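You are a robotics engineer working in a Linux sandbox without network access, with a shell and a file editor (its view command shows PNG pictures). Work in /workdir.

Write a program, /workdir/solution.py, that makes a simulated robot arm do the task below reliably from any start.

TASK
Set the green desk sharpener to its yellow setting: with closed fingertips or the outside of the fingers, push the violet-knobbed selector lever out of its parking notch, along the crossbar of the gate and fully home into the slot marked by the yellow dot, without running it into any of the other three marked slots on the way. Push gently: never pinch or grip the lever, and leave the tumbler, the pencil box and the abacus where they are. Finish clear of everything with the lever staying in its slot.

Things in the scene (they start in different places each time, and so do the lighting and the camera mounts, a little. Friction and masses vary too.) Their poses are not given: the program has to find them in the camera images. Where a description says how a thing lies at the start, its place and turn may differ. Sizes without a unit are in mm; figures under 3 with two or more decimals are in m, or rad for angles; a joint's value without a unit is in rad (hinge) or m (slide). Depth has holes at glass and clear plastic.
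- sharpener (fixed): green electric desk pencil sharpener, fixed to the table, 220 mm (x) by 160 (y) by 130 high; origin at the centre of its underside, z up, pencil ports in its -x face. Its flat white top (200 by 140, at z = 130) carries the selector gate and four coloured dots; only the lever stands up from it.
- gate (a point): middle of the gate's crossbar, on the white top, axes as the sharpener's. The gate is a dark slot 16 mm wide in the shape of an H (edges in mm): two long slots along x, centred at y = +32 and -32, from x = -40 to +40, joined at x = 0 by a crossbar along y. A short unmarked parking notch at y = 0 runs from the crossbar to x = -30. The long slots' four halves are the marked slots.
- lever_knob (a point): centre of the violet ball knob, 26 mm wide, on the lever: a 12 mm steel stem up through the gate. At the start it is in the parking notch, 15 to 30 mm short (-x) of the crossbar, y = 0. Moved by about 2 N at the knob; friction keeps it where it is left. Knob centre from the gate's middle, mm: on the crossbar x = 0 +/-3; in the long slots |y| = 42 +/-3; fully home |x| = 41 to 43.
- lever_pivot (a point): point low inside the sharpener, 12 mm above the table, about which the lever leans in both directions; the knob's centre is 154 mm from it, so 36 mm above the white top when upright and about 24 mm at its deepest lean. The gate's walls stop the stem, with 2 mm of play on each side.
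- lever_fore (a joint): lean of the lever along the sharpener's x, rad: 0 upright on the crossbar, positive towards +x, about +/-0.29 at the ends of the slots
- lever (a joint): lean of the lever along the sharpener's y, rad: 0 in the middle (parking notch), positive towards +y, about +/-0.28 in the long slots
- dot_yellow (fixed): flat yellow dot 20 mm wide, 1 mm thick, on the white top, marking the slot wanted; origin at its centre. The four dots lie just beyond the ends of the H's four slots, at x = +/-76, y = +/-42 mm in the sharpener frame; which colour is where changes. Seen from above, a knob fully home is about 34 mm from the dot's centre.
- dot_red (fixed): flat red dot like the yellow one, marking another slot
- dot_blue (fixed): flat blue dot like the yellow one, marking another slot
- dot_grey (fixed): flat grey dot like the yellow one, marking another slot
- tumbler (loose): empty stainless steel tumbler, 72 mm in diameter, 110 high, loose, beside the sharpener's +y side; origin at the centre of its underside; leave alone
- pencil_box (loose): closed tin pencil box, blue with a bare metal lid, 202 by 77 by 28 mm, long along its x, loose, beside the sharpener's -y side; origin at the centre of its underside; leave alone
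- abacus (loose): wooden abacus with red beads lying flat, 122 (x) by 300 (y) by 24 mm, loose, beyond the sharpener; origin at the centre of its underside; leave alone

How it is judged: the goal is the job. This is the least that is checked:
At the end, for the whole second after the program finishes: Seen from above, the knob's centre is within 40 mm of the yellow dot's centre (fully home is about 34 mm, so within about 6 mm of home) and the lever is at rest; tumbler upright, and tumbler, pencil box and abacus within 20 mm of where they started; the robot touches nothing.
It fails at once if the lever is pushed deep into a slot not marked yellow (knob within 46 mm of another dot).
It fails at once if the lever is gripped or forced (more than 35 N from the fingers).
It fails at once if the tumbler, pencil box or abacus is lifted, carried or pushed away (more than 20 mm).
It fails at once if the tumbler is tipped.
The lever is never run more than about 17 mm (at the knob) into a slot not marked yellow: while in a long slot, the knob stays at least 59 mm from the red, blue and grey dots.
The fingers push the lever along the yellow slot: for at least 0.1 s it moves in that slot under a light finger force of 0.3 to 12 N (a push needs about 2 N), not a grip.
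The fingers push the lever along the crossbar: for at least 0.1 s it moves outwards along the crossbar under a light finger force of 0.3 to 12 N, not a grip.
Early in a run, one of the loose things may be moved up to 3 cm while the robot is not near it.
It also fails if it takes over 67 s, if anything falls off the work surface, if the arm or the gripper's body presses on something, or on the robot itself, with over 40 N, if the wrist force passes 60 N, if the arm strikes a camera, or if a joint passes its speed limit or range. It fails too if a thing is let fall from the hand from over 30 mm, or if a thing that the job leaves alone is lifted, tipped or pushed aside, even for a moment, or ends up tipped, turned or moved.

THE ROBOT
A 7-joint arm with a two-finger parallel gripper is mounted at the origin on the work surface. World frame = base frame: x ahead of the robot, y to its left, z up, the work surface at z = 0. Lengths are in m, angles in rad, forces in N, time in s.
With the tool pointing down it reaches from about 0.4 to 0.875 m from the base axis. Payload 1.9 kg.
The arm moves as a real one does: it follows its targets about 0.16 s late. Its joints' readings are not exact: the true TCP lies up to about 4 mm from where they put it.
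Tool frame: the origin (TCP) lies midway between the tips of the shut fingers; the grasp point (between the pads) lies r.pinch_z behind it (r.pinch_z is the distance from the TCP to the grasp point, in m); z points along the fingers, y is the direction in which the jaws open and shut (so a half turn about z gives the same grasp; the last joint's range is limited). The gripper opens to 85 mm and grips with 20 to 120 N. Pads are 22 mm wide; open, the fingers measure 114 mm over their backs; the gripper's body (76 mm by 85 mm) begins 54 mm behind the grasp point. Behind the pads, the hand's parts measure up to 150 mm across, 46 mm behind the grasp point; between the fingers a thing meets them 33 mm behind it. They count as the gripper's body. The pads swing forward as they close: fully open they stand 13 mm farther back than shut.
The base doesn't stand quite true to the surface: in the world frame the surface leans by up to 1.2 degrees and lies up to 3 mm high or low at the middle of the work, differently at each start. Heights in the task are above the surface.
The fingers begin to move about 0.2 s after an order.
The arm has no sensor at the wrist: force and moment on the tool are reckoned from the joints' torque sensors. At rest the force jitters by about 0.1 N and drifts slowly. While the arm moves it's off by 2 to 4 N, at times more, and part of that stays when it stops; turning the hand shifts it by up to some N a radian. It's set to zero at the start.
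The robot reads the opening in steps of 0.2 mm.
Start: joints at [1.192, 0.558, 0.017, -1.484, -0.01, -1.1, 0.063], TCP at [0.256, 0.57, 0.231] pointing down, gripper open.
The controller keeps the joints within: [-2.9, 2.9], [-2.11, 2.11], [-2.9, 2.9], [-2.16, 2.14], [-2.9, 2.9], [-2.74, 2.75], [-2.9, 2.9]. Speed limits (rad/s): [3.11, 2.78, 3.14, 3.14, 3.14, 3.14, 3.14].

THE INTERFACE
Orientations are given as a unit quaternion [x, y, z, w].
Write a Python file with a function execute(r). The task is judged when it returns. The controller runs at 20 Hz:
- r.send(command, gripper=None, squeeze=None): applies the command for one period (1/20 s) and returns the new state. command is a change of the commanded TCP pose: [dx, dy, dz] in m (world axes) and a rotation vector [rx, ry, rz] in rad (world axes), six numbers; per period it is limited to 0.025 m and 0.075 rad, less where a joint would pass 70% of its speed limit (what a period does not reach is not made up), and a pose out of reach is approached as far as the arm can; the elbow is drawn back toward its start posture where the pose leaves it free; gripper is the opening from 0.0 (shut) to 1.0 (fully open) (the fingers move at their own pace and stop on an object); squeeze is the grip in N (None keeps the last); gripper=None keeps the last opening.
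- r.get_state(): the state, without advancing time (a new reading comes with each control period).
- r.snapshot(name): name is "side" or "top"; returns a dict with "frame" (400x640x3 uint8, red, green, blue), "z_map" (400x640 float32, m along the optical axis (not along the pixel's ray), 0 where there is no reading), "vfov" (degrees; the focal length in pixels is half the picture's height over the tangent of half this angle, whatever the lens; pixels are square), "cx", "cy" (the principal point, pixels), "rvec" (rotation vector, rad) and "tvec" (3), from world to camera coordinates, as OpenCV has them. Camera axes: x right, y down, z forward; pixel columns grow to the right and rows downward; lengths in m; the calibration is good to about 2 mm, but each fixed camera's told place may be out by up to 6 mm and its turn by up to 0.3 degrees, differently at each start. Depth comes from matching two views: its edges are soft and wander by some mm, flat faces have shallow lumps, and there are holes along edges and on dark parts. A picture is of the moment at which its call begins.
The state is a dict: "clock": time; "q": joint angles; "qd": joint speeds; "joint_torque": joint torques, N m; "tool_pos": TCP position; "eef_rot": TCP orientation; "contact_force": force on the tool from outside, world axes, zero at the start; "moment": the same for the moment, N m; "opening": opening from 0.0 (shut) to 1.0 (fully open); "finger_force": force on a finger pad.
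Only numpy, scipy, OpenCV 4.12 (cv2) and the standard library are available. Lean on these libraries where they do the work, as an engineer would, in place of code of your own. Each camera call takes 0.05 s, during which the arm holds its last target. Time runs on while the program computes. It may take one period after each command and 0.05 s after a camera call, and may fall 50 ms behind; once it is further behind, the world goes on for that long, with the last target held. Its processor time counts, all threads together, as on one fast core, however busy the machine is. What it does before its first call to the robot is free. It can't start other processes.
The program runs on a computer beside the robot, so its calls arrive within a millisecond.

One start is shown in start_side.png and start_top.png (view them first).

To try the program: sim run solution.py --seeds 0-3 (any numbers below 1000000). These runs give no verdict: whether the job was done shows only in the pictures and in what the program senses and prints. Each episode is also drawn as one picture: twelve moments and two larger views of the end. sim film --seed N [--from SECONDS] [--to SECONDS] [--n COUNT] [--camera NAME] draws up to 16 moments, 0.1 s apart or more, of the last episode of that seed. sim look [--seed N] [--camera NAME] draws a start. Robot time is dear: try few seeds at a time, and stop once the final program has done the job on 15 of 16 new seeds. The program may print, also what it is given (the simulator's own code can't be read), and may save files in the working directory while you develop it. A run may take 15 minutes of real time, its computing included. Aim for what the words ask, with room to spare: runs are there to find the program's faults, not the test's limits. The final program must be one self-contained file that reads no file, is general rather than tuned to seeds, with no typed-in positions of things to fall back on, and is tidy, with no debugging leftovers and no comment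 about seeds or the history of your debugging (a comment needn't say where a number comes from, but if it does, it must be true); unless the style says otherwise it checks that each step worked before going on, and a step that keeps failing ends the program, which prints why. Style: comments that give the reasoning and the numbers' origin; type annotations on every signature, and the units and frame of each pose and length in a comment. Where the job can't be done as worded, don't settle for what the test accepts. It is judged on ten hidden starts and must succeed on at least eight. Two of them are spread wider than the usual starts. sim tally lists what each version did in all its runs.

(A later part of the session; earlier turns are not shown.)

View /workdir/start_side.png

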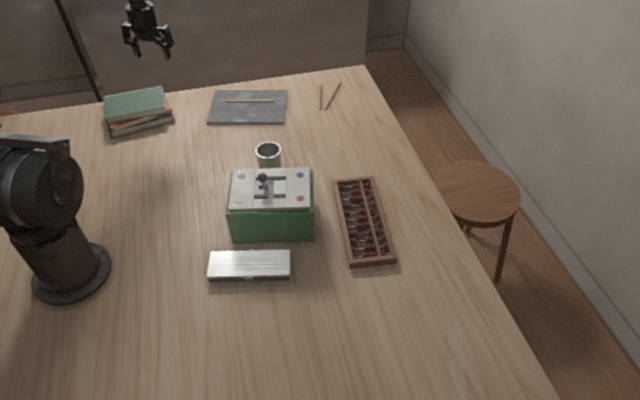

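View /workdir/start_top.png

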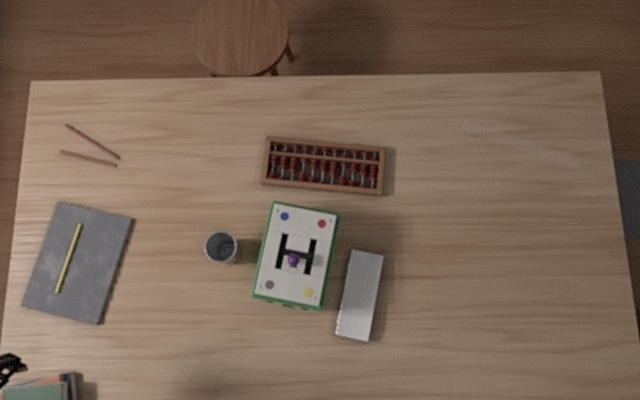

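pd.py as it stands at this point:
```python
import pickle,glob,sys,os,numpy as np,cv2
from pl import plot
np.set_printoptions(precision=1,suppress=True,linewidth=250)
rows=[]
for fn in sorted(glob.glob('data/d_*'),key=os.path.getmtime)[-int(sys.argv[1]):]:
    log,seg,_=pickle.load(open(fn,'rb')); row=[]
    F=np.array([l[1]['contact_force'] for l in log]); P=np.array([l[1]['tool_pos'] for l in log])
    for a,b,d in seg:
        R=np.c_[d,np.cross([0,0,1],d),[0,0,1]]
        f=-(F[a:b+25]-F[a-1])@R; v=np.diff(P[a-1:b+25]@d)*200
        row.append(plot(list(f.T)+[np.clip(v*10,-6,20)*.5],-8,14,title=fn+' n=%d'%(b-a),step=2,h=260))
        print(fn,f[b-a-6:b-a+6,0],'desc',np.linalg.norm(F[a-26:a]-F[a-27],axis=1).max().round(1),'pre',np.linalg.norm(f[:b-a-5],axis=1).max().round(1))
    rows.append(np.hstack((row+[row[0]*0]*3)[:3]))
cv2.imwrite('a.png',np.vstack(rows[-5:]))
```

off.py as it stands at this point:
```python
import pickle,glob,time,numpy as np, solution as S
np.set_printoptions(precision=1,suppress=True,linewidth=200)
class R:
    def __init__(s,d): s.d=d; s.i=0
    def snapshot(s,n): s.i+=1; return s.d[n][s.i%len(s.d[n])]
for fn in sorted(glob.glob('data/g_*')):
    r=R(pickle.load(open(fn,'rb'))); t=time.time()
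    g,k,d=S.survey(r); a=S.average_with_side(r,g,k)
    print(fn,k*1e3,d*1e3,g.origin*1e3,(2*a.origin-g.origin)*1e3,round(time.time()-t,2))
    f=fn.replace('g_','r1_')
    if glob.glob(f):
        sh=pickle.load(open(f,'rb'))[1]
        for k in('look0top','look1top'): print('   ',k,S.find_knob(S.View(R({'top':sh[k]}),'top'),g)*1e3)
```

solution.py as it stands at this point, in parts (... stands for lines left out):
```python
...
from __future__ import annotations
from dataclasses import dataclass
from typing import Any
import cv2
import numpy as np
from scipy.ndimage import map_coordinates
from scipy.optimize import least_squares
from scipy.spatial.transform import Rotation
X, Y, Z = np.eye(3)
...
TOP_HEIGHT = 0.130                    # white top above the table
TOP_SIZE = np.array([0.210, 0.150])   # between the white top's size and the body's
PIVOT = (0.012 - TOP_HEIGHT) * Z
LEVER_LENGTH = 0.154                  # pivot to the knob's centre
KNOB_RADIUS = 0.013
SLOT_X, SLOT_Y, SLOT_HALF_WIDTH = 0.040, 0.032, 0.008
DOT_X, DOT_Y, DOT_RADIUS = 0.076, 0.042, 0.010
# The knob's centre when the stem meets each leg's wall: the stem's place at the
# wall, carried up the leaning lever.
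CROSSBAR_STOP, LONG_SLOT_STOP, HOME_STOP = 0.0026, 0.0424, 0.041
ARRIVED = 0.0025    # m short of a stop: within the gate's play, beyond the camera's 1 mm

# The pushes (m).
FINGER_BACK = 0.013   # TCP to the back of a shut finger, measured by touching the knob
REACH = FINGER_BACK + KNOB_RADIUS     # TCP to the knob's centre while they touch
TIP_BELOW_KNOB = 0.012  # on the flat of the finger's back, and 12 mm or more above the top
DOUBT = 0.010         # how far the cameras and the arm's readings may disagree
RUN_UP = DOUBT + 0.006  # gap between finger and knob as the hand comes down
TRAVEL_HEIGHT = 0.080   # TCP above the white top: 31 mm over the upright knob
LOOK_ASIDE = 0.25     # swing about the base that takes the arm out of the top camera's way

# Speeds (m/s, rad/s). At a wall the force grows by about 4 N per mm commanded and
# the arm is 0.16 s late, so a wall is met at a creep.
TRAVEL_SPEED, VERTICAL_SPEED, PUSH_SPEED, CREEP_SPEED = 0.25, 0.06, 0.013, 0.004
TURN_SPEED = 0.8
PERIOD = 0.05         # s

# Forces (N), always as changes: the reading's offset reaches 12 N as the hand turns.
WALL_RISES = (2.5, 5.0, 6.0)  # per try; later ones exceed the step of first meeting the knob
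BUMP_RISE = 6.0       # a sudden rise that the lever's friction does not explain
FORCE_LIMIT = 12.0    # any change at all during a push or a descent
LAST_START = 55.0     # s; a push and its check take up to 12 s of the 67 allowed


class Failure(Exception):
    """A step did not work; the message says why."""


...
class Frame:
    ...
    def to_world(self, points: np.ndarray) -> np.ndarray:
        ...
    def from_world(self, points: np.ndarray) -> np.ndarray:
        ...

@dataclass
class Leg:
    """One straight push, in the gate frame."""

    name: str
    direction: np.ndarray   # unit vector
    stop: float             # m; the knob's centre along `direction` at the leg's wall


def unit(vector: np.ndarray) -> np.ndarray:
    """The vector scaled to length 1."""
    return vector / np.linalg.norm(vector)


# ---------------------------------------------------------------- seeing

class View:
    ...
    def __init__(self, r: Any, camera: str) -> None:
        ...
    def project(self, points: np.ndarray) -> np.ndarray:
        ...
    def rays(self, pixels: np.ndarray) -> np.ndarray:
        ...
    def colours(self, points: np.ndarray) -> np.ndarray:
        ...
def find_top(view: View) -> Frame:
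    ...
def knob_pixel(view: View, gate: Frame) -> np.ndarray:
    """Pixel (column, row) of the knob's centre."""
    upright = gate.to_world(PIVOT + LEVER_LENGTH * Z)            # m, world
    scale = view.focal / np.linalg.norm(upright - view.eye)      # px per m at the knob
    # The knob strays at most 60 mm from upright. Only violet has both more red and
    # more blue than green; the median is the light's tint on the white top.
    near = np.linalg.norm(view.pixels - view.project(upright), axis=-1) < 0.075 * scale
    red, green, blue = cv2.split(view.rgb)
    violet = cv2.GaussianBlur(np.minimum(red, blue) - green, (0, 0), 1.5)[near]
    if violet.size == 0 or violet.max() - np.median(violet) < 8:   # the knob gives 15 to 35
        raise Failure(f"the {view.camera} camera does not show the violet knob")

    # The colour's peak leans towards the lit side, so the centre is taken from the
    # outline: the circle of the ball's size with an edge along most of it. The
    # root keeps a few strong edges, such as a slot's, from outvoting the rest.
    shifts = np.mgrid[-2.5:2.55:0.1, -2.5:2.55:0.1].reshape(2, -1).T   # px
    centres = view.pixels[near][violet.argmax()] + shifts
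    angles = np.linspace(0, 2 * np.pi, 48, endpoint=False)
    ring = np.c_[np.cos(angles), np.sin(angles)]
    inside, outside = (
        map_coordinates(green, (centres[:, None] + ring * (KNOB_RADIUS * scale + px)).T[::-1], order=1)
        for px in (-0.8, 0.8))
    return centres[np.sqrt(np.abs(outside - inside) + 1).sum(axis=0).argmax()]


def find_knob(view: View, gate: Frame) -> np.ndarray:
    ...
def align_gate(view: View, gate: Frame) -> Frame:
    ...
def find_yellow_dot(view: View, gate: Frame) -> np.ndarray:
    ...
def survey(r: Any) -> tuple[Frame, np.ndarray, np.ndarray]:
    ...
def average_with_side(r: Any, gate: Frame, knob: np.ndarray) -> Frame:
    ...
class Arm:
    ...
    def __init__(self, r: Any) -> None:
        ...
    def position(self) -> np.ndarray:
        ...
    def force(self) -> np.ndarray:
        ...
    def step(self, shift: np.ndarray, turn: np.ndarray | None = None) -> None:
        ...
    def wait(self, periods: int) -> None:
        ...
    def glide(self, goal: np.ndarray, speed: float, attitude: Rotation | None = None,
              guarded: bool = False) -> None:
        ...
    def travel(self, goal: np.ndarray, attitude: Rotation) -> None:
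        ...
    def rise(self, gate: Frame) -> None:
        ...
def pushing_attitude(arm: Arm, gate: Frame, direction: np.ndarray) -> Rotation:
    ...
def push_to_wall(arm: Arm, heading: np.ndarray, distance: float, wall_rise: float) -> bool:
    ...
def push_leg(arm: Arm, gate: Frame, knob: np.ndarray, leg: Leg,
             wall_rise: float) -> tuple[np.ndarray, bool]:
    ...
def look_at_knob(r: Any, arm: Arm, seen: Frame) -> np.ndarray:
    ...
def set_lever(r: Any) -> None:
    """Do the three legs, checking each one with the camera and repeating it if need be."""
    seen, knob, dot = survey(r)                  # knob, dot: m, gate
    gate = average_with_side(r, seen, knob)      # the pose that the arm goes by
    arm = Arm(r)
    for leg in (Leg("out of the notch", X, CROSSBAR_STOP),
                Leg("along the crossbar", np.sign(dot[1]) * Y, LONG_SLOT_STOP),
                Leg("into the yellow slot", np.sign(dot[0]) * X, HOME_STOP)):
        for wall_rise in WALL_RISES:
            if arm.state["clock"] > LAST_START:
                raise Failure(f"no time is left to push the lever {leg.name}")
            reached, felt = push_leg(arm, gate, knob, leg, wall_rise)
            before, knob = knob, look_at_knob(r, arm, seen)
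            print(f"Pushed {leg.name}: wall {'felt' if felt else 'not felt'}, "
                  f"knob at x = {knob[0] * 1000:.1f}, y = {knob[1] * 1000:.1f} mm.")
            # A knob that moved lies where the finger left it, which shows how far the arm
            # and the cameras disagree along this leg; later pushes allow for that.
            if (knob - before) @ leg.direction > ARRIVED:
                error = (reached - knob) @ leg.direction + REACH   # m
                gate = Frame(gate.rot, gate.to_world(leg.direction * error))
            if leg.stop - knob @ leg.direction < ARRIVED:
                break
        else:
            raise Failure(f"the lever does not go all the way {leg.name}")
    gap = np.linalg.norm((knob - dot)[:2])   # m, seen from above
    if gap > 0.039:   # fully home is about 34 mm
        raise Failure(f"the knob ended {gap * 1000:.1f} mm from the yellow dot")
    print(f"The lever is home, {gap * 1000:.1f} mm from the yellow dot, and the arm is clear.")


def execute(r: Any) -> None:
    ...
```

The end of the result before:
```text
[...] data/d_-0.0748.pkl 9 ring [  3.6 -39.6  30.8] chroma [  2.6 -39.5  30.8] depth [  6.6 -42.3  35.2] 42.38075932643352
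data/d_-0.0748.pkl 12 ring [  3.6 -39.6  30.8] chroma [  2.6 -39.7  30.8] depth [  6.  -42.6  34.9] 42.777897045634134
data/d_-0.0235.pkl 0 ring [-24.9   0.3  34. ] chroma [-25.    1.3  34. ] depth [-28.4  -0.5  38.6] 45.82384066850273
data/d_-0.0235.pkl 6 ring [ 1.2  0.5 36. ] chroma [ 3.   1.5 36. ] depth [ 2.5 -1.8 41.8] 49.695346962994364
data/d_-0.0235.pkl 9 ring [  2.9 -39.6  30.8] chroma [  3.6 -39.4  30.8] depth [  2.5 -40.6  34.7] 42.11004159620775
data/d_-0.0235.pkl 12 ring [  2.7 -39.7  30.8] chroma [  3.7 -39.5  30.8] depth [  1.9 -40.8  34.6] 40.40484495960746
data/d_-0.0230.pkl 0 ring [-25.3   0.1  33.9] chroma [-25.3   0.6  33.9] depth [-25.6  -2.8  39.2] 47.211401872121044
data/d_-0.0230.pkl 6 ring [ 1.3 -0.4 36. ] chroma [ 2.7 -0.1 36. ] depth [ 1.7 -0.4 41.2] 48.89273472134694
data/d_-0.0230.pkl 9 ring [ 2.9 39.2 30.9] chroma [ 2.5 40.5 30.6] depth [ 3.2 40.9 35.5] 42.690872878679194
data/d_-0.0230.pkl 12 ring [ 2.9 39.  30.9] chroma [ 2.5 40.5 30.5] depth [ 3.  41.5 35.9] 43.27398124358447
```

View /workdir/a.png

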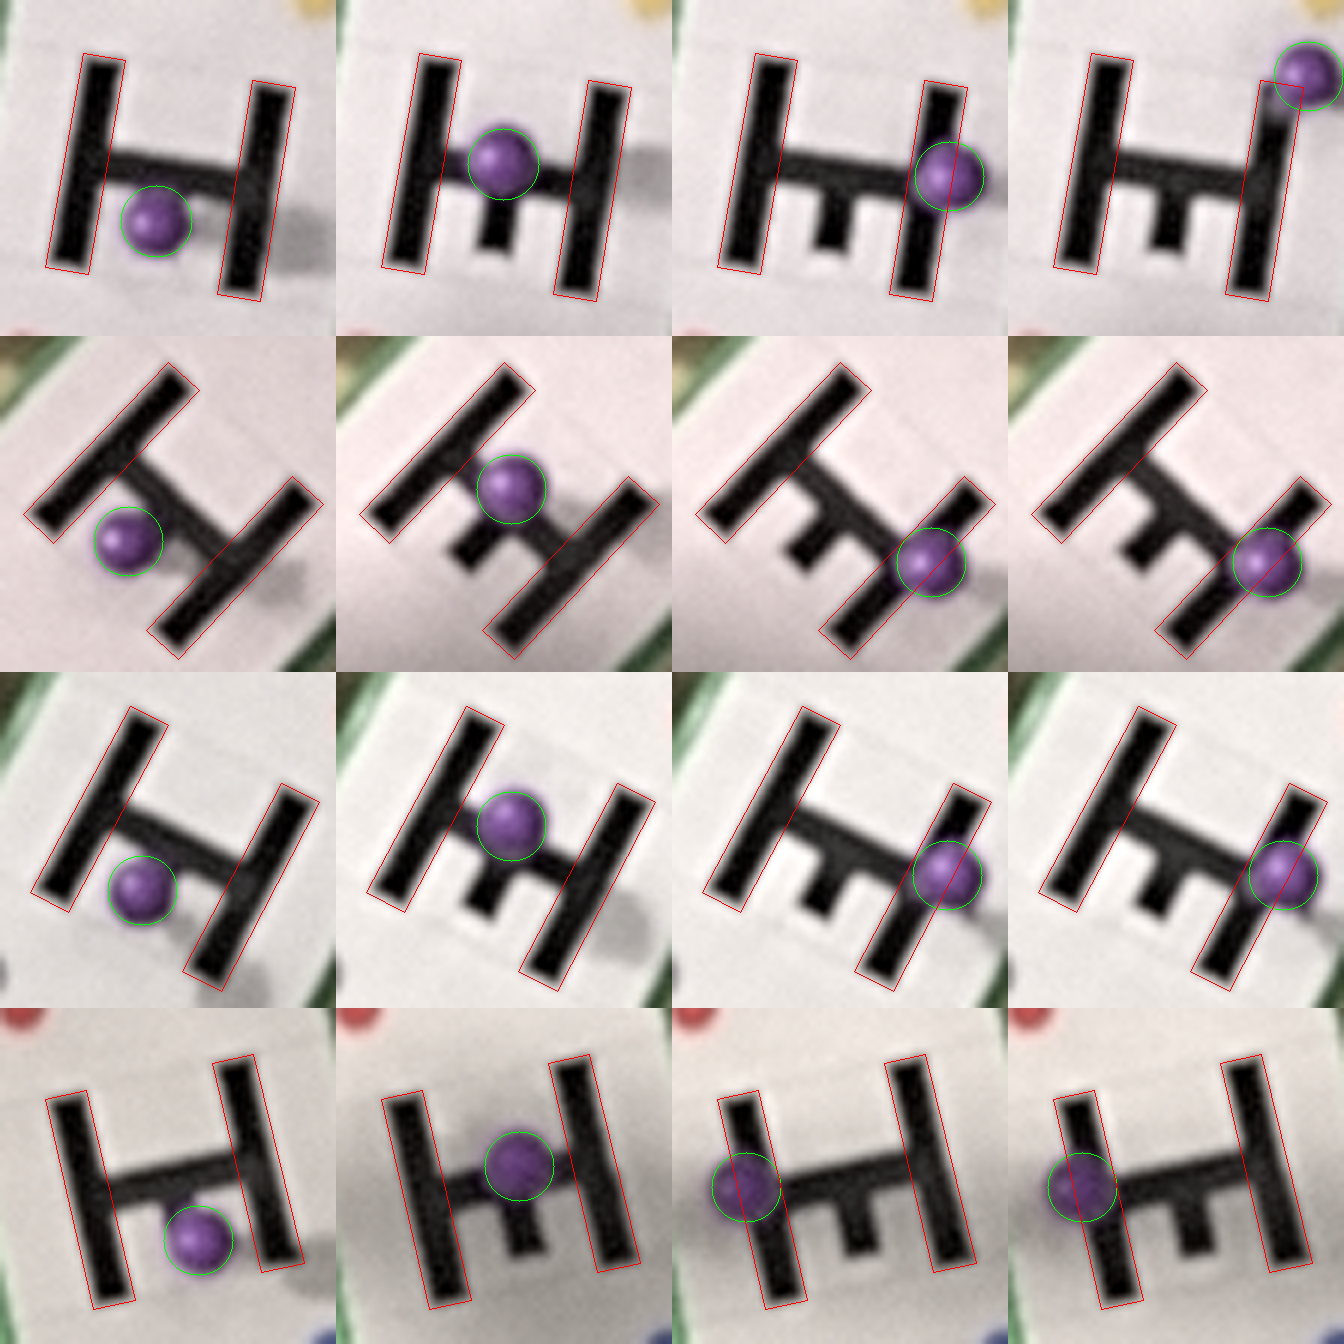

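```bash
cd /workdir; cat > k2.py <<'E'
import pickle,glob,os,sys,numpy as np,cv2
np.set_printoptions(precision=1,suppress=True,linewidth=200)
src=open('solution.py').read()
class R:
    def __init__(s,l): s.l=l; s.i=-1
    def snapshot(s,n): s.i+=1; return s.l[s.i][1]
D=[pickle.load(open(fn,'rb'))[2] for fn in sorted(glob.glob('data/d_*'),key=os.path.getmtime)[-4:]]
import types
for gam,rad in((1,.013),(2.2,.013),(1,.012),(1,.0115),(2.2,.0125),(2.2,.012)):
    S=types.ModuleType('S'); sys.modules['S']=S
    exec(src.replace('map_coordinates(green,','map_coordinates(255*(green/green[near].max())**%f,'%gam).replace('ring * (KNOB_RADIUS','ring * (%f'%rad),S.__dict__)
    print(gam,rad)
    for shots in D:
        r=R(shots); g,k,d=S.survey(r); o=[]
        for i in [0,6,9,12]:
            r.i=i-1; o.append(S.find_knob(S.View(r,'top'),g)[:2]*1e3)
        print('  ',*o)
# slot width profile
for shots in D:
    r=R(shots); g,k,d=S.survey(r); r.i=-1; v=S.View(r,'top')
    y,x=np.mgrid[-.055:.055:.0002,.016:.032:.001]; p=v.colours(g.to_world(np.dstack([x,y,0*x])))[...,1].mean(1)
    for gam in(1,2.2):
        q=p**gam; m=q<(np.median(q)+q.min())/2; print(gam,y[np.flatnonzero(np.diff(m)),0]*1e3,end=' ')
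    print()
E
python3 k2.py
```

```text
1 0.013
   [-19.7  -0.1] [ 1.1 -0.4] [  3.3 -40. ] [ 41.4 -41.9]
   [-23.9  -0. ] [1.8 0.3] [  3.6 -39.6] [  3.6 -39.6]
   [-24.9   0.3] [1.2 0.5] [  2.9 -39.6] [  2.7 -39.7]
   [-25.3   0.1] [ 1.3 -0.4] [ 2.9 39.2] [ 2.9 39. ]
2.2 0.013
   [-20.8  -0.1] [2.5 0.1] [  2.7 -41.8] [ 41.4 -42.1]
   [-24.7  -0.2] [2.8 0.5] [  3.9 -40.5] [  3.9 -40.5]
   [-25.8  -0.2] [ 2.5 -0.1] [  3.1 -40.8] [  3.3 -40.7]
   [-26.2  -0.8] [ 2.2 -0.6] [ 3.3 39.1] [ 3.3 39.1]
1 0.012
   [-20.1   0. ] [ 1.7 -0.5] [  3.1 -41.3] [ 41.6 -41.8]
   [-24.8   0. ] [ 2.3 -0.3] [  3.  -39.9] [  3.3 -39.9]
   [-25.5  -0. ] [ 2.2 -0. ] [  3.1 -40. ] [  3.4 -42.6]
   [-25.6  -0.3] [ 1.6 -0.3] [ 2.9 39.2] [ 2.7 39.3]
1 0.0115
   [-20.4   0.2] [2.7 0.1] [  3.8 -41.7] [ 41.7 -42.3]
   [-25.1   0.3] [ 3.4 -0.5] [  3.6 -40.8] [  3.3 -40.5]
   [-25.9  -0. ] [4.2 0.8] [  3.9 -42.6] [  3.5 -42.8]
   [-26.2  -0.8] [ 2.7 -0.1] [ 4.5 41.1] [ 5.  40.5]
2.2 0.0125
   [-20.8  -0.1] [3.4 0.3] [  3.  -42.2] [ 41.8 -42. ]
   [-25.1   0. ] [4.1 0.1] [  4.1 -40.7] [  3.4 -41.3]
   [-25.9  -0. ] [ 3.5 -0.3] [  2.8 -42.9] [  3.3 -43.3]
   [-26.1  -0.6] [ 2.9 -0.6] [ 3.7 39.9] [ 3.3 40. ]
2.2 0.012
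   [-21.4   0. ] [4.2 0.2] [  3.1 -42.9] [ 42.1 -42.2]
   [-25.4   0. ] [ 4.2 -0.3] [  3.9 -42.4] [  3.9 -42.1]
   [-26.5   0.2] [4.6 0.6] [  3.1 -43.4] [  3.1 -43.4]
   [-26.5  -1.2] [ 3.1 -0.4] [ 4.1 41.6] [ 4.1 41.6]
1 [-38.2 -25.6  25.8  38. ] 2.2 [-39.4 -24.4  24.6  39.4] 
1 [-38.  -25.8  26.   37.8] 2.2 [-39.4 -24.4  24.8  39.4] 
1 [-38.  -25.8  25.8  37.8] 2.2 [-39.2 -24.4  24.6  39.2] 
1 [-37.6 -26.   26.   37.8] 2.2 [-39.  -24.8  24.8  39. ]
```

```bash
cd /workdir; python3 - <<'E'
s=open('solution.py').read()
def rep(a,b):
    global s
    assert s.count(a)==1,a
    s=s.replace(a,b)
rep("""ARRIVED = 0.0025    # m short of a stop: within the gate's play, beyond the camera's 1 mm
""","""ARRIVED = 0.0035    # m short of a stop: within the gate's play, beyond the camera's 2 mm
# Blur lets white bleed into dark things, so the ball looks smaller than it is.
SEEN_KNOB_RADIUS = KNOB_RADIUS - 0.0015
""")
rep("""    inside, outside = (
        map_coordinates(green, (centres[:, None] + ring * (KNOB_RADIUS * scale + px)).T[::-1], order=1)
        for px in (-0.8, 0.8))
""","""    radius = SEEN_KNOB_RADIUS * scale   # px
    inside, outside = (map_coordinates(green, (centres[:, None] + ring * px).T[::-1], order=1)
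                       for px in (radius - 0.8, radius + 0.8))
""")
rep("""BUMP_RISE = 6.0       # a sudden rise that the lever's friction does not explain
FORCE_LIMIT = 12.0 ""","""BUMP_RISE = 8.0       # a sudden rise that the lever's friction does not explain
FORCE_LIMIT = 14.0 """)
a=s.index("    for leg in (Leg("); b=s.index("    gap = np.linalg.norm")
s=s[:a]+'''    legs = (Leg("out of the notch", X, CROSSBAR_STOP),
            Leg("along the crossbar", np.sign(dot[1]) * Y, LONG_SLOT_STOP),
            Leg("into the yellow slot", np.sign(dot[0]) * X, HOME_STOP))
    index = 0
    while index < len(legs):
        leg = legs[index]
        if leg.tries == len(WALL_RISES):
            raise Failure(f"the lever does not go all the way {leg.name}")
        if arm.state["clock"] > LAST_START:
            raise Failure(f"no time is left to push the lever {leg.name}")
        reached, felt = push_leg(arm, gate, knob, leg, WALL_RISES[leg.tries])
        leg.tries += 1
        before, knob = knob, look_at_knob(r, arm, seen)
        print(f"Pushed {leg.name}: wall {'felt' if felt else 'not felt'}, "
              f"knob at x = {knob[0] * 1000:.1f}, y = {knob[1] * 1000:.1f} mm.")
        # A knob that moved lies where the finger left it, which shows how far the arm
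        # and the cameras disagree along this leg; later pushes allow for that.
        if (knob - before) @ leg.direction > ARRIVED:
            error = (reached - knob) @ leg.direction + REACH   # m
            gate = Frame(gate.rot, gate.to_world(leg.direction * error))
        if leg.stop - knob @ leg.direction < ARRIVED:
            index += 1
        elif index > 0 and felt and knob @ leg.direction < SLOT_HALF_WIDTH:
            index -= 1   # caught on the corner at the leg's mouth: the leg before fell short
'''+s[b:]
rep("""at the leg's wall

""","""at the leg's wall
    tries: int = 0          # pushes made so far

""")
open('solution.py','w').write(s)
E
cat solution.py devtail.py > dev.py; rm data/d_*; sim run dev.py --seeds 3-7; python3 pd.py 5
```

```text
seed 3: ran (39.71 s, 0.06 s of it while the program computed)
  peaks (forces smoothed over 0.04 s; joint_speed as a share of its limit): {'wrist_N': 6.98, 'joint_speed': 0.41}
  printed:
       over expected by 1.7 mm, t=10.5 q7=-2.06
    Pushed out of the notch: wall felt, knob at x = 2.0, y = -0.4 mm.
       over expected by 3.5 mm, t=23.5 q7=-0.43
    Pushed along the crossbar: wall felt, knob at x = 4.5, y = 41.3 mm.
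       over expected by 1.1 mm, t=36.3 q7=1.16
    Pushed into the yellow slot: wall felt, knob at x = -41.4, y = 40.9 mm.
    The lever is home, 34.6 mm from the yellow dot, and the arm is clear.
seed 4: ran (36.62 s, 0.12 s of it while the program computed)
  peaks (forces smoothed over 0.04 s; joint_speed as a share of its limit): {'wrist_N': 6.07, 'joint_speed': 0.46}
  printed:
       over expected by 2.1 mm, t=10.1 q7=-0.88
    Pushed out of the notch: wall felt, knob at x = 3.4, y = -0.5 mm.
       over expected by -6.4 mm, t=20.6 q7=0.64
    Pushed along the crossbar: wall felt, knob at x = 3.1, y = -40.7 mm.
       over expected by 1.4 mm, t=32.9 q7=-0.96
    Pushed into the yellow slot: wall felt, knob at x = 41.9, y = -41.8 mm.
    The lever is home, 34.1 mm from the yellow dot, and the arm is clear.
seed 5: ran (37.19 s, 0.14 s of it while the program computed)
  peaks (forces smoothed over 0.04 s; joint_speed as a share of its limit): {'wrist_N': 7.51, 'joint_speed': 0.47}
  printed:
       over expected by 1.5 mm, t=10.0 q7=-1.05
    Pushed out of the notch: wall felt, knob at x = 4.1, y = 0.5 mm.
       over expected by -2.7 mm, t=21.5 q7=0.48
    Pushed along the crossbar: wall felt, knob at x = 3.9, y = -42.6 mm.
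       over expected by -2.0 mm, t=33.4 q7=-1.11
    Pushed into the yellow slot: wall felt, knob at x = -40.2, y = -41.9 mm.
    The lever is home, 35.8 mm from the yellow dot, and the arm is clear.
seed 6: ran (37.43 s, 0.08 s of it while the program computed)
  peaks (forces smoothed over 0.04 s; joint_speed as a share of its limit): {'wrist_N': 7.22, 'joint_speed': 0.39}
  printed:
       over expected by 0.8 mm, t=9.5 q7=-1.78
    Pushed out of the notch: wall felt, knob at x = 3.2, y = 0.0 mm.
       over expected by -0.5 mm, t=21.5 q7=-0.22
    Pushed along the crossbar: wall felt, knob at x = 2.6, y = -41.8 mm.
       over expected by 0.7 mm, t=33.6 q7=1.32
    Pushed into the yellow slot: wall felt, knob at x = 42.6, y = -42.7 mm.
    The lever is home, 33.4 mm from the yellow dot, and the arm is clear.
seed 7: ran (36.96 s, 0.11 s of it while the program computed)
  peaks (forces smoothed over 0.04 s; joint_speed as a share of its limit): {'wrist_N': 7.59, 'joint_speed': 0.42}
  printed:
       over expected by 1.7 mm, t=9.4 q7=-1.26
    Pushed out of the notch: wall felt, knob at x = 3.9, y = 0.9 mm.
       over expected by -0.7 mm, t=21.2 q7=0.33
    Pushed along the crossbar: wall felt, knob at x = 3.8, y = 43.4 mm.
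       over expected by 1.4 mm, t=33.5 q7=-1.19
    Pushed into the yellow slot: wall felt, knob at x = 42.0, y = 42.6 mm.
    The lever is home, 34.0 mm from the yellow dot, and the arm is clear.
seed 3 drawn, picture: /workdir/pics/film_18_3.png
seed 4 drawn, picture: /workdir/pics/film_18_4.png
seed 5 drawn, picture: /workdir/pics/film_18_5.png
seed 6 drawn, picture: /workdir/pics/film_18_6.png
seed 7 drawn, picture: /workdir/pics/film_18_7.png
5 run
data/d_-0.0748.pkl [1.6 2.1 1.8 2.9 3.9 4.7 5.2 5.4 2.8 0.3 0.9 1.2] desc 2.8 pre 5.9
data/d_-0.0748.pkl [3.9 4.5 5.5 5.8 6.2 6.6 6.8 5.4 3.3 1.5 0.7 0. ] desc 4.1 pre 5.9
data/d_-0.0748.pkl [ 3.2  3.6  3.4  3.8  4.7  5.7  5.6  5.8  4.   0.6  0.5 -1.1] desc 3.3 pre 5.8
data/d_-0.0230.pkl [ 1.6  1.7  2.   2.7  3.9  4.5  4.7  2.8 -0.7 -1.2 -1.1 -1. ] desc 2.9 pre 6.4
data/d_-0.0230.pkl [ 1.   1.3  2.   2.8  3.1  3.8  4.   4.2  1.  -1.2 -1.9 -2.1] desc 4.0 pre 6.3
data/d_-0.0230.pkl [5.1 5.6 6.2 6.3 6.7 7.2 6.3 5.2 3.2 0.  0.3 1.4] desc 4.1 pre 6.0
data/d_-0.0235.pkl [ 1.7  2.2  3.2  3.4  4.1  4.9  5.4  5.2  3.7 -0.8 -1.9 -1.2] desc 2.4 pre 4.6
data/d_-0.0235.pkl [ 1.3  1.5  2.3  2.9  3.6  4.2  4.4  3.4  1.9  0.8 -0.   0.4] desc 4.2 pre 4.1
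data/d_-0.0235.pkl [5.1 5.3 5.7 5.9 6.2 7.  7.5 7.3 4.4 0.9 1.3 1.2] desc 2.8 pre 6.5
data/d_-0.0454.pkl [3.1 3.3 4.2 4.7 5.5 6.4 6.4 6.6 4.  1.  1.  0.8] desc 2.8 pre 6.0
data/d_-0.0454.pkl [ 2.2  2.4  2.9  3.4  4.3  5.   5.4  5.   1.3 -0.3 -0.7 -0.1] desc 3.8 pre 4.7
data/d_-0.0454.pkl [4.9 4.9 5.  5.5 6.3 7.3 7.9 7.4 4.  2.2 0.9 0.5] desc 4.4 pre 8.9
data/d_-0.0830.pkl [ 1.3  1.4  1.7  1.8  2.8  3.5  4.   4.2  0.2 -0.7 -0.6  0. ] desc 4.4 pre 7.1
data/d_-0.0830.pkl [ 0.1  0.6  1.   1.9  2.4  3.5  4.3 -1.1 -2.2 -1.6 -1.4 -2.3] desc 2.9 pre 4.5
data/d_-0.0830.pkl [5.4 5.7 6.1 6.4 6.8 7.6 7.7 6.  2.9 0.  0.9 1.1] desc 3.4 pre 6.4
```

```bash
cd /workdir; cat solution.py > stress1.py; cat >> stress1.py <<'E'
_a=average_with_side
def average_with_side(r,gate,knob):
    g=_a(r,gate,knob); return Frame(g.rot,g.to_world(np.array([-.013,.007,.004])))
E
sed 's/Leg("along the crossbar", np.sign(dot\[1\]) \* Y, LONG_SLOT_STOP)/Leg("along the crossbar", np.sign(dot[1]) * Y, 0.018)/; s/            index -= 1 /            index -= 1; legs[1].stop = LONG_SLOT_STOP /' solution.py > stress2.py
sim run stress1.py --seeds 8; sim run stress2.py --seeds 9
cat > k3.py <<'E'
import pickle,glob,sys,types,numpy as np
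S=types.ModuleType('S'); sys.modules['S']=S
exec(open('solution.py').read().replace("    if violet.size == 0","    print(view.camera[0]+'%.0f'%(violet.max()-np.median(violet)),end=' ')\n    if violet.size == 0"),S.__dict__)
class R:
    def __init__(s,l): s.l=l; s.i=-1
    def snapshot(s,n): s.i+=1; return s.l[s.i][1]
for fn in glob.glob('data/d_*'):
    r=R(pickle.load(open(fn,'rb'))[2]); g,k,d=S.survey(r); S.average_with_side(r,g,k)
    for i in range(3): S.find_knob(S.View(r,'top'),g)
    print()
E
python3 k3.py
```

```text
seed 8: ran (49.15 s)
  peaks (forces smoothed over 0.04 s; joint_speed as a share of its limit): {'wrist_N': 12.06, 'joint_speed': 0.43}
  printed:
    Pushed out of the notch: wall not felt, knob at x = -1.0, y = 0.9 mm.
    Pushed out of the notch: wall felt, knob at x = 4.4, y = 0.3 mm.
    Pushed along the crossbar: wall felt, knob at x = 3.3, y = 43.2 mm.
    Pushed into the yellow slot: wall felt, knob at x = -40.5, y = 42.6 mm.
    The lever is home, 35.5 mm from the yellow dot, and the arm is clear.
seed 8 drawn, picture: /workdir/pics/film_19_8.png
1 run
seed 9: ran (56.2 s)
  peaks (forces smoothed over 0.04 s; joint_speed as a share of its limit): {'wrist_N': 14.6, 'joint_speed': 0.44}
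  printed:
    Pushed out of the notch: wall felt, knob at x = 4.5, y = 0.4 mm.
    Pushed along the crossbar: wall not felt, knob at x = 7.6, y = -28.0 mm.
    Pushed into the yellow slot: wall felt, knob at x = 3.8, y = -28.4 mm.
    Pushed along the crossbar: wall felt, knob at x = -1.5, y = -42.4 mm.
    Pushed into the yellow slot: wall felt, knob at x = -40.8, y = -42.3 mm.
    The lever is home, 35.2 mm from the yellow dot, and the arm is clear.
seed 9 drawn, picture: /workdir/pics/film_20_9.png
1 run
t24 t24 t24 s15 t27 t26 t28 
t31 t31 t31 s23 t26 t24 t23 
t27 t27 t27 s17 t29 t29 t28 
t24 t24 t24 s20 t27 t28 t26 
t25 t25 t25 s19 t28 t28 t28
```

```bash
cd /workdir; cp solution.py old.py; python3 - <<'E'
s=open('solution.py').read()
def rep(a,b):
    global s
    assert s.count(a)==1,a
    s=s.replace(a,b)
a=s.index("    if violet.size == 0"); b=s.index("    angles = np.linspace")
s=s[:a]+'''    if violet.size == 0 or np.ptp(violet) == 0:
        raise Failure(f"the gate is outside the {view.camera} camera's picture")
    violet -= np.median(violet)
    if violet.max() < 8:   # the knob gives about 15 to 30
        raise Failure(f"the {view.camera} camera does not show the violet knob")
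    pixels = view.pixels[near]
    on_ball = np.linalg.norm(pixels - pixels[violet.argmax()], axis=-1) < 1.5 * KNOB_RADIUS * scale
    weights = np.clip(violet - violet.max() / 2, 0, None) * on_ball

    # The colour's centroid leans up to 1 px towards the lit side, so within that much
    # the outline decides: the circle of the ball's size with an edge along most of it.
    # The root keeps a few strong edges, such as a slot's, from outvoting the rest.
    shifts = np.mgrid[-1:1.05:0.1, -1:1.05:0.1].reshape(2, -1).T   # px
    centres = np.average(pixels, axis=0, weights=weights) + shifts
'''+s[b:]
rep("violet.size == 0 or np.ptp(violet) == 0","violet.size == 0")
rep("reaches 12 N as the hand turns","passes 10 N as the hand turns")
rep("LAST_START = 55.0     # s; a push and its check take up to 12 s of the 67 allowed","LAST_START = 53.0     # s; a push and its check take about 13 s of the 67 allowed")
open('solution.py','w').write(s)
E
cat > k4.py <<'E'
import pickle,glob,numpy as np, old, solution
np.set_printoptions(precision=1,suppress=True,linewidth=200)
class R:
    def __init__(s,l): s.l=l; s.i=-1
    def snapshot(s,n): s.i+=1; return s.l[s.i][1]
for fn in glob.glob('data/d_*'):
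  sh=pickle.load(open(fn,'rb'))[2]
  for S in(old,solution):
    r=R(sh); g,k,d=S.survey(r); a=S.average_with_side(r,g,k)
    print(S.__name__[:3],a.origin*1e3,k[:2]*1e3,*[S.find_knob(S.View(r,'top'),g)[:2]*1e3 for i in range(3)])
E
python3 k4.py; python3 off.py
```

```text
old [578.2 -16.5 133.5] [-25.1   0.3] [ 3.4 -0.5] [  3.1 -40.7] [ 41.9 -41.8]
sol [578.1 -16.4 133.5] [-25.    0.3] [ 3.2 -0.1] [  3.3 -40.6] [ 41.7 -41.7]
old [ 534.1 -129.8  127. ] [-26.2  -0.8] [ 2.  -0.4] [ 4.5 41.3] [-41.4  40.9]
sol [ 534.2 -129.7  127. ] [-26.3  -0.9] [ 1.  -0.5] [ 4.7 41.2] [-41.3  40.9]
old [594.3 140.  131.4] [-23.7  -1.8] [3.9 0.9] [ 3.8 43.4] [42.  42.6]
sol [593.  138.6 131.4] [-21.2   0.4] [4. 1.] [ 3.8 43.6] [42.3 42.7]
old [597.9  62.3 133.5] [-23.4  -0.4] [3.2 0. ] [  2.6 -41.8] [ 42.6 -42.7]
sol [598.1  62.4 133.5] [-23.7  -0.3] [3.3 0.1] [  2.7 -41.9] [ 42.5 -42.7]
old [601.8  -5.1 130.4] [-25.9  -0. ] [4.1 0.5] [  3.9 -42.6] [-40.2 -41.9]
sol [601.8  -5.1 130.4] [-26.   0.] [4.1 0.5] [  3.5 -41.9] [-40.3 -41.8]
data/g_-0.0230.pkl [-26.1  -0.9  33.8] [-76.  42.   0.] [ 533.7 -130.5  129.9] [ 534.3 -128.8  123.9] 0.16
data/g_-0.0235.pkl [-26.1  -0.   33.8] [-76. -42.   0.] [602.3  -4.9 128.1] [601.   -5.4 132.6] 0.08
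data/g_-0.0310.pkl [-22.7  -0.   34.3] [-76.  42.   0.] [614.5  52.7 137.1] [610.   55.1 129. ] 0.07
data/g_-0.0748.pkl [-24.7   0.1  34. ] [ 76. -42.   0.] [578.  -14.6 132.1] [578.1 -17.9 135. ] 0.07
data/g_0.0068.pkl [-21.   -0.4  34.6] [76. 42.  0.] [529.4 104.7 129.7] [533.6  98.2 124.5] 0.08
data/g_0.0379.pkl [-20.3   0.2  34.7] [ 76. -42.   0.] [521.2  43.8 135.3] [519.6  44.1 131.5] 0.14
```

```bash
cd /workdir; sim run solution.py --seeds 100-107 | grep -v drawn
```

```text
seed 100: ran (38.77 s, 0.12 s of it while the program computed)
  peaks (forces smoothed over 0.04 s; joint_speed as a share of its limit): {'wrist_N': 6.25, 'joint_speed': 0.45}
  printed:
    Pushed out of the notch: wall felt, knob at x = 3.3, y = -0.4 mm.
    Pushed along the crossbar: wall felt, knob at x = 3.7, y = 42.8 mm.
    Pushed into the yellow slot: wall felt, knob at x = -40.4, y = 41.8 mm.
    The lever is home, 35.6 mm from the yellow dot, and the arm is clear.
seed 101: ran (38.21 s, 0.11 s of it while the program computed)
  peaks (forces smoothed over 0.04 s; joint_speed as a share of its limit): {'wrist_N': 7.57, 'joint_speed': 0.33}
  printed:
    Pushed out of the notch: wall felt, knob at x = 3.9, y = -0.7 mm.
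    Pushed along the crossbar: wall felt, knob at x = 3.8, y = 42.3 mm.
    Pushed into the yellow slot: wall felt, knob at x = -40.8, y = 42.2 mm.
    The lever is home, 35.2 mm from the yellow dot, and the arm is clear.
seed 102: ran (37.65 s)
  peaks (forces smoothed over 0.04 s; joint_speed as a share of its limit): {'wrist_N': 7.79, 'joint_speed': 0.49}
  printed:
    Pushed out of the notch: wall felt, knob at x = 2.8, y = -0.3 mm.
    Pushed along the crossbar: wall felt, knob at x = 3.9, y = -42.2 mm.
    Pushed into the yellow slot: wall felt, knob at x = -40.2, y = -42.1 mm.
    The lever is home, 35.8 mm from the yellow dot, and the arm is clear.
seed 103: ran (41.5 s)
  peaks (forces smoothed over 0.04 s; joint_speed as a share of its limit): {'wrist_N': 6.6, 'joint_speed': 0.37}
  printed:
    Pushed out of the notch: wall felt, knob at x = 2.1, y = -0.4 mm.
    Pushed along the crossbar: wall felt, knob at x = 3.4, y = -42.3 mm.
    Pushed into the yellow slot: wall felt, knob at x = -41.0, y = -43.7 mm.
    The lever is home, 35.0 mm from the yellow dot, and the arm is clear.
seed 104: ran (39.05 s)
  peaks (forces smoothed over 0.04 s; joint_speed as a share of its limit): {'wrist_N': 6.85, 'joint_speed': 0.42}
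  printed:
    Pushed out of the notch: wall felt, knob at x = 2.4, y = -0.5 mm.
    Pushed along the crossbar: wall felt, knob at x = 3.4, y = 41.6 mm.
    Pushed into the yellow slot: wall felt, knob at x = 42.2, y = 41.6 mm.
    The lever is home, 33.8 mm from the yellow dot, and the arm is clear.
seed 105: ran (35.3 s)
  peaks (forces smoothed over 0.04 s; joint_speed as a share of its limit): {'wrist_N': 7.46, 'joint_speed': 0.42}
  printed:
    Pushed out of the notch: wall felt, knob at x = 4.0, y = 0.6 mm.
    Pushed along the crossbar: wall felt, knob at x = 4.0, y = 43.0 mm.
    Pushed into the yellow slot: wall felt, knob at x = 42.1, y = 42.5 mm.
    The lever is home, 33.9 mm from the yellow dot, and the arm is clear.
seed 106: ran (36.65 s)
  peaks (forces smoothed over 0.04 s; joint_speed as a share of its limit): {'wrist_N': 7.46, 'joint_speed': 0.4}
  printed:
    Pushed out of the notch: wall felt, knob at x = 4.6, y = -0.2 mm.
    Pushed along the crossbar: wall felt, knob at x = 3.4, y = -42.6 mm.
    Pushed into the yellow slot: wall felt, knob at x = -40.0, y = -42.3 mm.
    The lever is home, 36.0 mm from the yellow dot, and the arm is clear.
seed 107: ran (38.65 s)
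  peaks (forces smoothed over 0.04 s; joint_speed as a share of its limit): {'wrist_N': 7.79, 'joint_speed': 0.44}
  printed:
    Pushed out of the notch: wall felt, knob at x = 3.5, y = 0.4 mm.
    Pushed along the crossbar: wall felt, knob at x = 4.1, y = 41.7 mm.
    Pushed into the yellow slot: wall felt, knob at x = -40.3, y = 41.8 mm.
    The lever is home, 35.7 mm from the yellow dot, and the arm is clear.
8 run
```

```bash
cd /workdir; sim run solution.py --seeds 108-115 | grep -v drawn; sim tally; ls pics | tail -30
```

```text
seed 108: ran (37.5 s)
  peaks (forces smoothed over 0.04 s; joint_speed as a share of its limit): {'wrist_N': 7.15, 'joint_speed': 0.45}
  printed:
    Pushed out of the notch: wall felt, knob at x = 3.9, y = 0.5 mm.
    Pushed along the crossbar: wall felt, knob at x = 3.4, y = -43.3 mm.
    Pushed into the yellow slot: wall felt, knob at x = 42.6, y = -42.0 mm.
    The lever is home, 33.4 mm from the yellow dot, and the arm is clear.
seed 109: ran (39.57 s, 0.07 s of it while the program computed)
  peaks (forces smoothed over 0.04 s; joint_speed as a share of its limit): {'wrist_N': 8.11, 'joint_speed': 0.43}
  printed:
    Pushed out of the notch: wall felt, knob at x = 2.8, y = 0.5 mm.
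    Pushed along the crossbar: wall felt, knob at x = 2.3, y = 41.6 mm.
    Pushed into the yellow slot: wall felt, knob at x = -40.5, y = 42.2 mm.
    The lever is home, 35.5 mm from the yellow dot, and the arm is clear.
seed 110: ran (39.55 s)
  peaks (forces smoothed over 0.04 s; joint_speed as a share of its limit): {'wrist_N': 7.59, 'joint_speed': 0.44}
  printed:
    Pushed out of the notch: wall felt, knob at x = 2.5, y = 0.2 mm.
    Pushed along the crossbar: wall felt, knob at x = 3.2, y = 43.1 mm.
    Pushed into the yellow slot: wall felt, knob at x = -40.6, y = 42.7 mm.
    The lever is home, 35.4 mm from the yellow dot, and the arm is clear.
seed 111: ran (37.5 s)
  peaks (forces smoothed over 0.04 s; joint_speed as a share of its limit): {'wrist_N': 8.73, 'joint_speed': 0.37}
  printed:
    Pushed out of the notch: wall felt, knob at x = 2.2, y = -0.1 mm.
    Pushed along the crossbar: wall felt, knob at x = 2.9, y = -42.8 mm.
    Pushed into the yellow slot: wall felt, knob at x = 41.9, y = -43.1 mm.
    The lever is home, 34.1 mm from the yellow dot, and the arm is clear.
seed 112: ran (35.62 s, 0.07 s of it while the program computed)
  peaks (forces smoothed over 0.04 s; joint_speed as a share of its limit): {'wrist_N': 6.87, 'joint_speed': 0.46}
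  printed:
    Pushed out of the notch: wall felt, knob at x = 3.8, y = 1.4 mm.
    Pushed along the crossbar: wall felt, knob at x = 4.2, y = -40.7 mm.
    Pushed into the yellow slot: wall felt, knob at x = 41.9, y = -41.4 mm.
    The lever is home, 34.1 mm from the yellow dot, and the arm is clear.
seed 113: ran (37.4 s)
  peaks (forces smoothed over 0.04 s; joint_speed as a share of its limit): {'wrist_N': 8.12, 'joint_speed': 0.37}
  printed:
    Pushed out of the notch: wall felt, knob at x = 2.8, y = -0.3 mm.
    Pushed along the crossbar: wall felt, knob at x = 3.6, y = -41.8 mm.
    Pushed into the yellow slot: wall felt, knob at x = -40.7, y = -42.3 mm.
    The lever is home, 35.3 mm from the yellow dot, and the arm is clear.
seed 114: ran (37.45 s)
  peaks (forces smoothed over 0.04 s; joint_speed as a share of its limit): {'wrist_N': 6.93, 'joint_speed': 0.46}
  printed:
    Pushed out of the notch: wall felt, knob at x = 4.8, y = -0.1 mm.
    Pushed along the crossbar: wall felt, knob at x = 4.1, y = -42.2 mm.
    Pushed into the yellow slot: wall felt, knob at x = -40.4, y = -42.2 mm.
    The lever is home, 35.6 mm from the yellow dot, and the arm is clear.
seed 115: ran (38.5 s)
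  peaks (forces smoothed over 0.04 s; joint_speed as a share of its limit): {'wrist_N': 6.34, 'joint_speed': 0.38}
  printed:
    Pushed out of the notch: wall felt, knob at x = 4.0, y = -0.0 mm.
    Pushed along the crossbar: wall felt, knob at x = 2.9, y = 43.4 mm.
    Pushed into the yellow slot: wall felt, knob at x = 41.8, y = 42.2 mm.
    The lever is home, 34.2 mm from the yellow dot, and the arm is clear.
8 run
version 1, grab.py: 6 runs, on seeds 0-5; peak wrist force 0 N, highest fall 0 mm, largest shift of a thing to be left alone 0 mm
version 2, exp1.py: 2 runs, on seeds 0-1; peak wrist force 28 N, highest fall 0 mm, largest shift of a thing to be left alone 0 mm
version 3, exp2.py: 1 runs, on seeds 1; peak wrist force 15 N, highest fall 0 mm, largest shift of a thing to be left alone 0 mm
version 4, dev.py: 4 runs, on seeds 2-5; peak wrist force 8 N, highest fall 0 mm, largest shift of a thing to be left alone 0 mm
version 5, dev.py: 5 runs, on seeds 3-7; peak wrist force 8 N, highest fall 0 mm, largest shift of a thing to be left alone 0 mm
version 6, stress1.py: 1 runs, on seeds 8; peak wrist force 12 N, highest fall 0 mm, largest shift of a thing to be left alone 0 mm
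version 7, stress2.py: 1 runs, on seeds 9; peak wrist force 15 N, highest fall 0 mm, largest shift of a thing to be left alone 0 mm
version 8, solution.py as it stands: 16 runs, on seeds 100-115; peak wrist force 9 N, highest fall 0 mm, largest shift of a thing to be left alone 0 mm
film_13_2.png
film_13_3.png
film_13_4.png
film_13_5.png
film_18_3.png
film_18_4.png
film_18_5.png
film_18_6.png
film_18_7.png
film_19_8.png
film_20_9.png
film_28_100.png
film_28_101.png
film_28_102.png
film_28_103.png
film_28_104.png
film_28_105.png
film_28_106.png
film_28_107.png
film_36_108.png
film_36_109.png
film_36_110.png
film_36_111.png
film_36_112.png
film_36_113.png
film_36_114.png
film_36_115.png
film_8_0.png
film_8_1.png
film_9_1.png
```

```bash
cd /workdir; python3 - <<'E'
import cv2,glob,numpy as np
fs=sorted(glob.glob('pics/film_*_1[01][0-9].png'),key=lambda f:f[-7:])
t=[cv2.imread(f)[675+130:675+430,90:480] for f in fs]
cv2.imwrite('a.png',np.vstack([np.hstack(t[i:i+4]) for i in range(0,16,4)]))
E
mkdir -p dev; mv base.py dev.py devtail.py exp*.py grab.py k?.py off.py old.py p?.py rec.py stress?.py view.py b.png dev/; rm -rf data __pycache__; sed -n 25,70p solution.py; awk 'length>105' solution.py
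```

View /workdir/a.png

```text
from scipy.optimize import least_squares
from scipy.spatial.transform import Rotation

X, Y, Z = np.eye(3)

# The sharpener, from the task's description (m; points in the gate frame).
TOP_HEIGHT = 0.130                    # white top above the table
TOP_SIZE = np.array([0.210, 0.150])   # between the white top's size and the body's
PIVOT = (0.012 - TOP_HEIGHT) * Z
LEVER_LENGTH = 0.154                  # pivot to the knob's centre
KNOB_RADIUS = 0.013
SLOT_X, SLOT_Y, SLOT_HALF_WIDTH = 0.040, 0.032, 0.008
DOT_X, DOT_Y, DOT_RADIUS = 0.076, 0.042, 0.010
# The knob's centre when the stem meets each leg's wall: the stem's place at the
# wall, carried up the leaning lever.
CROSSBAR_STOP, LONG_SLOT_STOP, HOME_STOP = 0.0026, 0.0424, 0.041
ARRIVED = 0.0035    # m short of a stop: within the gate's play, beyond the camera's 2 mm
# Blur lets white bleed into dark things, so the ball looks smaller than it is.
SEEN_KNOB_RADIUS = KNOB_RADIUS - 0.0015

# The pushes (m).
FINGER_BACK = 0.013   # TCP to the back of a shut finger, measured by touching the knob
REACH = FINGER_BACK + KNOB_RADIUS     # TCP to the knob's centre while they touch
TIP_BELOW_KNOB = 0.012  # on the flat of the finger's back, and 12 mm or more above the top
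DOUBT = 0.010         # how far the cameras and the arm's readings may disagree
RUN_UP = DOUBT + 0.006  # gap between finger and knob as the hand comes down
TRAVEL_HEIGHT = 0.080   # TCP above the white top: 31 mm over the upright knob
LOOK_ASIDE = 0.25     # swing about the base that takes the arm out of the top camera's way

# Speeds (m/s, rad/s). At a wall the force grows by about 4 N per mm commanded and
# the arm is 0.16 s late, so a wall is met at a creep.
TRAVEL_SPEED, VERTICAL_SPEED, PUSH_SPEED, CREEP_SPEED = 0.25, 0.06, 0.013, 0.004
TURN_SPEED = 0.8
PERIOD = 0.05         # s

# Forces (N), always as changes: the reading's offset passes 10 N as the hand turns.
WALL_RISES = (2.5, 5.0, 6.0)  # per try; later ones exceed the step of first meeting the knob
BUMP_RISE = 8.0       # a sudden rise that the lever's friction does not explain
FORCE_LIMIT = 14.0    # any change at all during a push or a descent
LAST_START = 53.0     # s; a push and its check take about 13 s of the 67 allowed


class Failure(Exception):
    """A step did not work; the message says why."""
```

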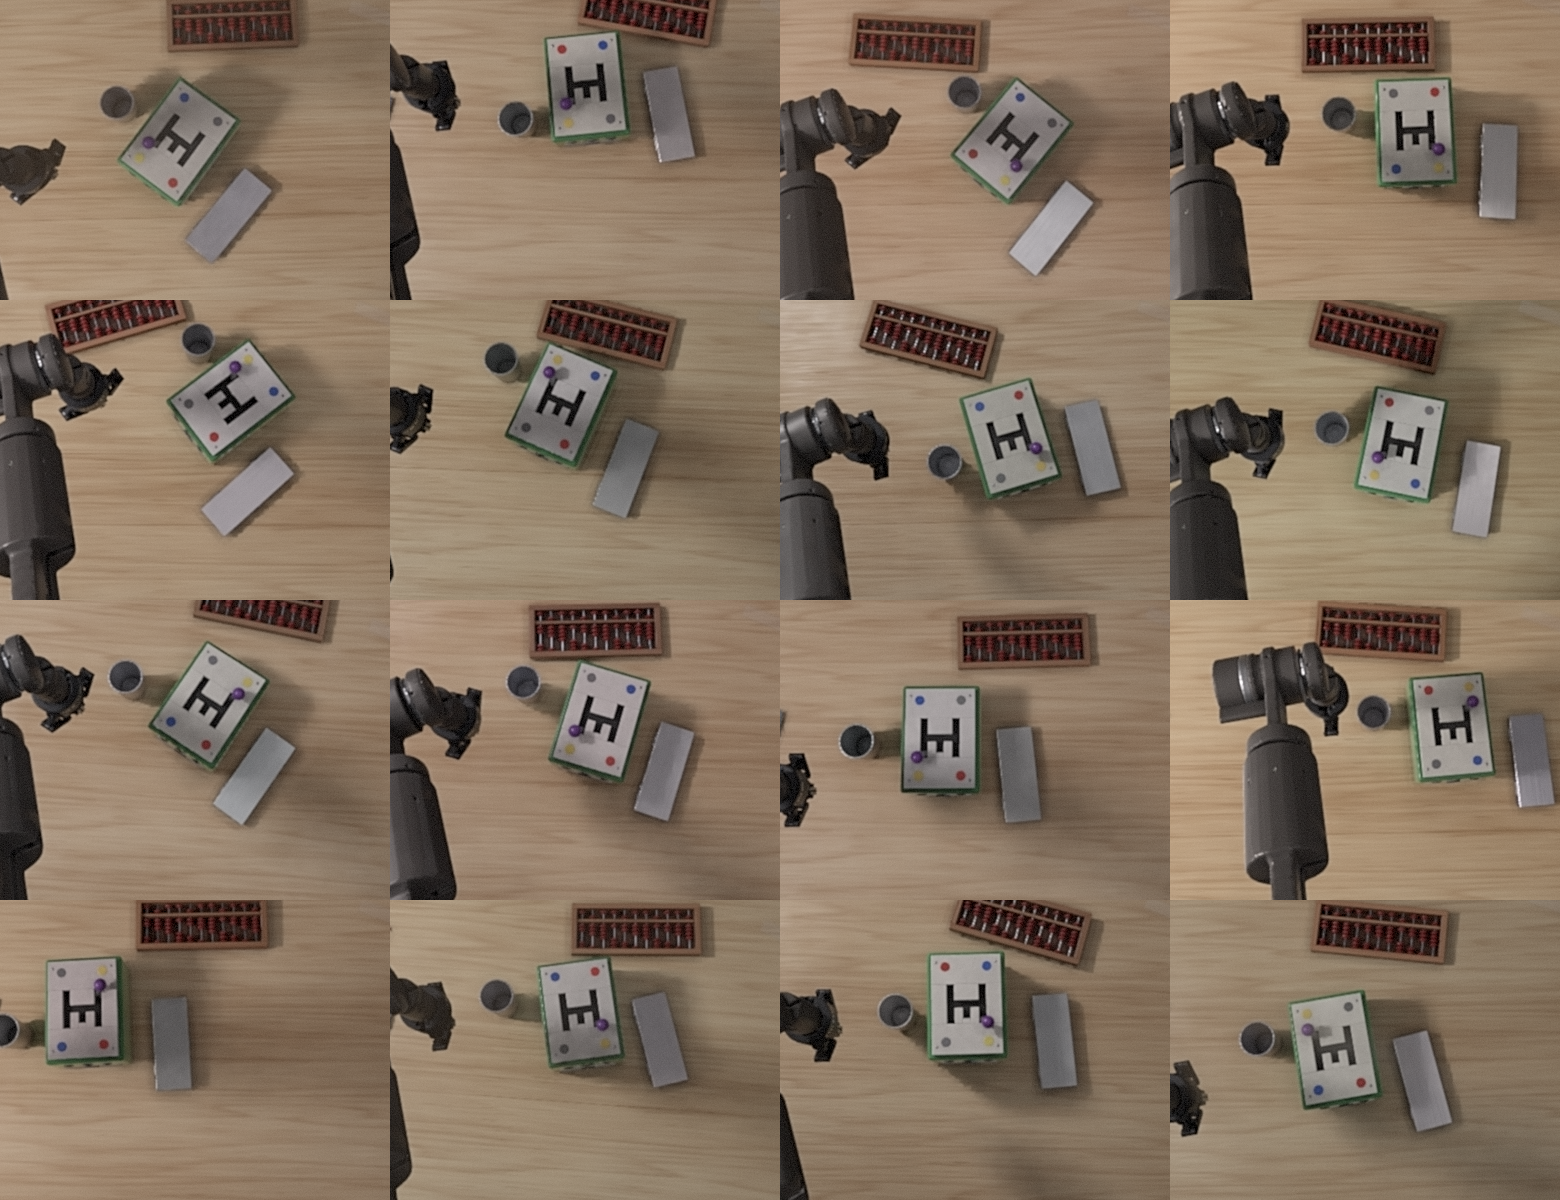

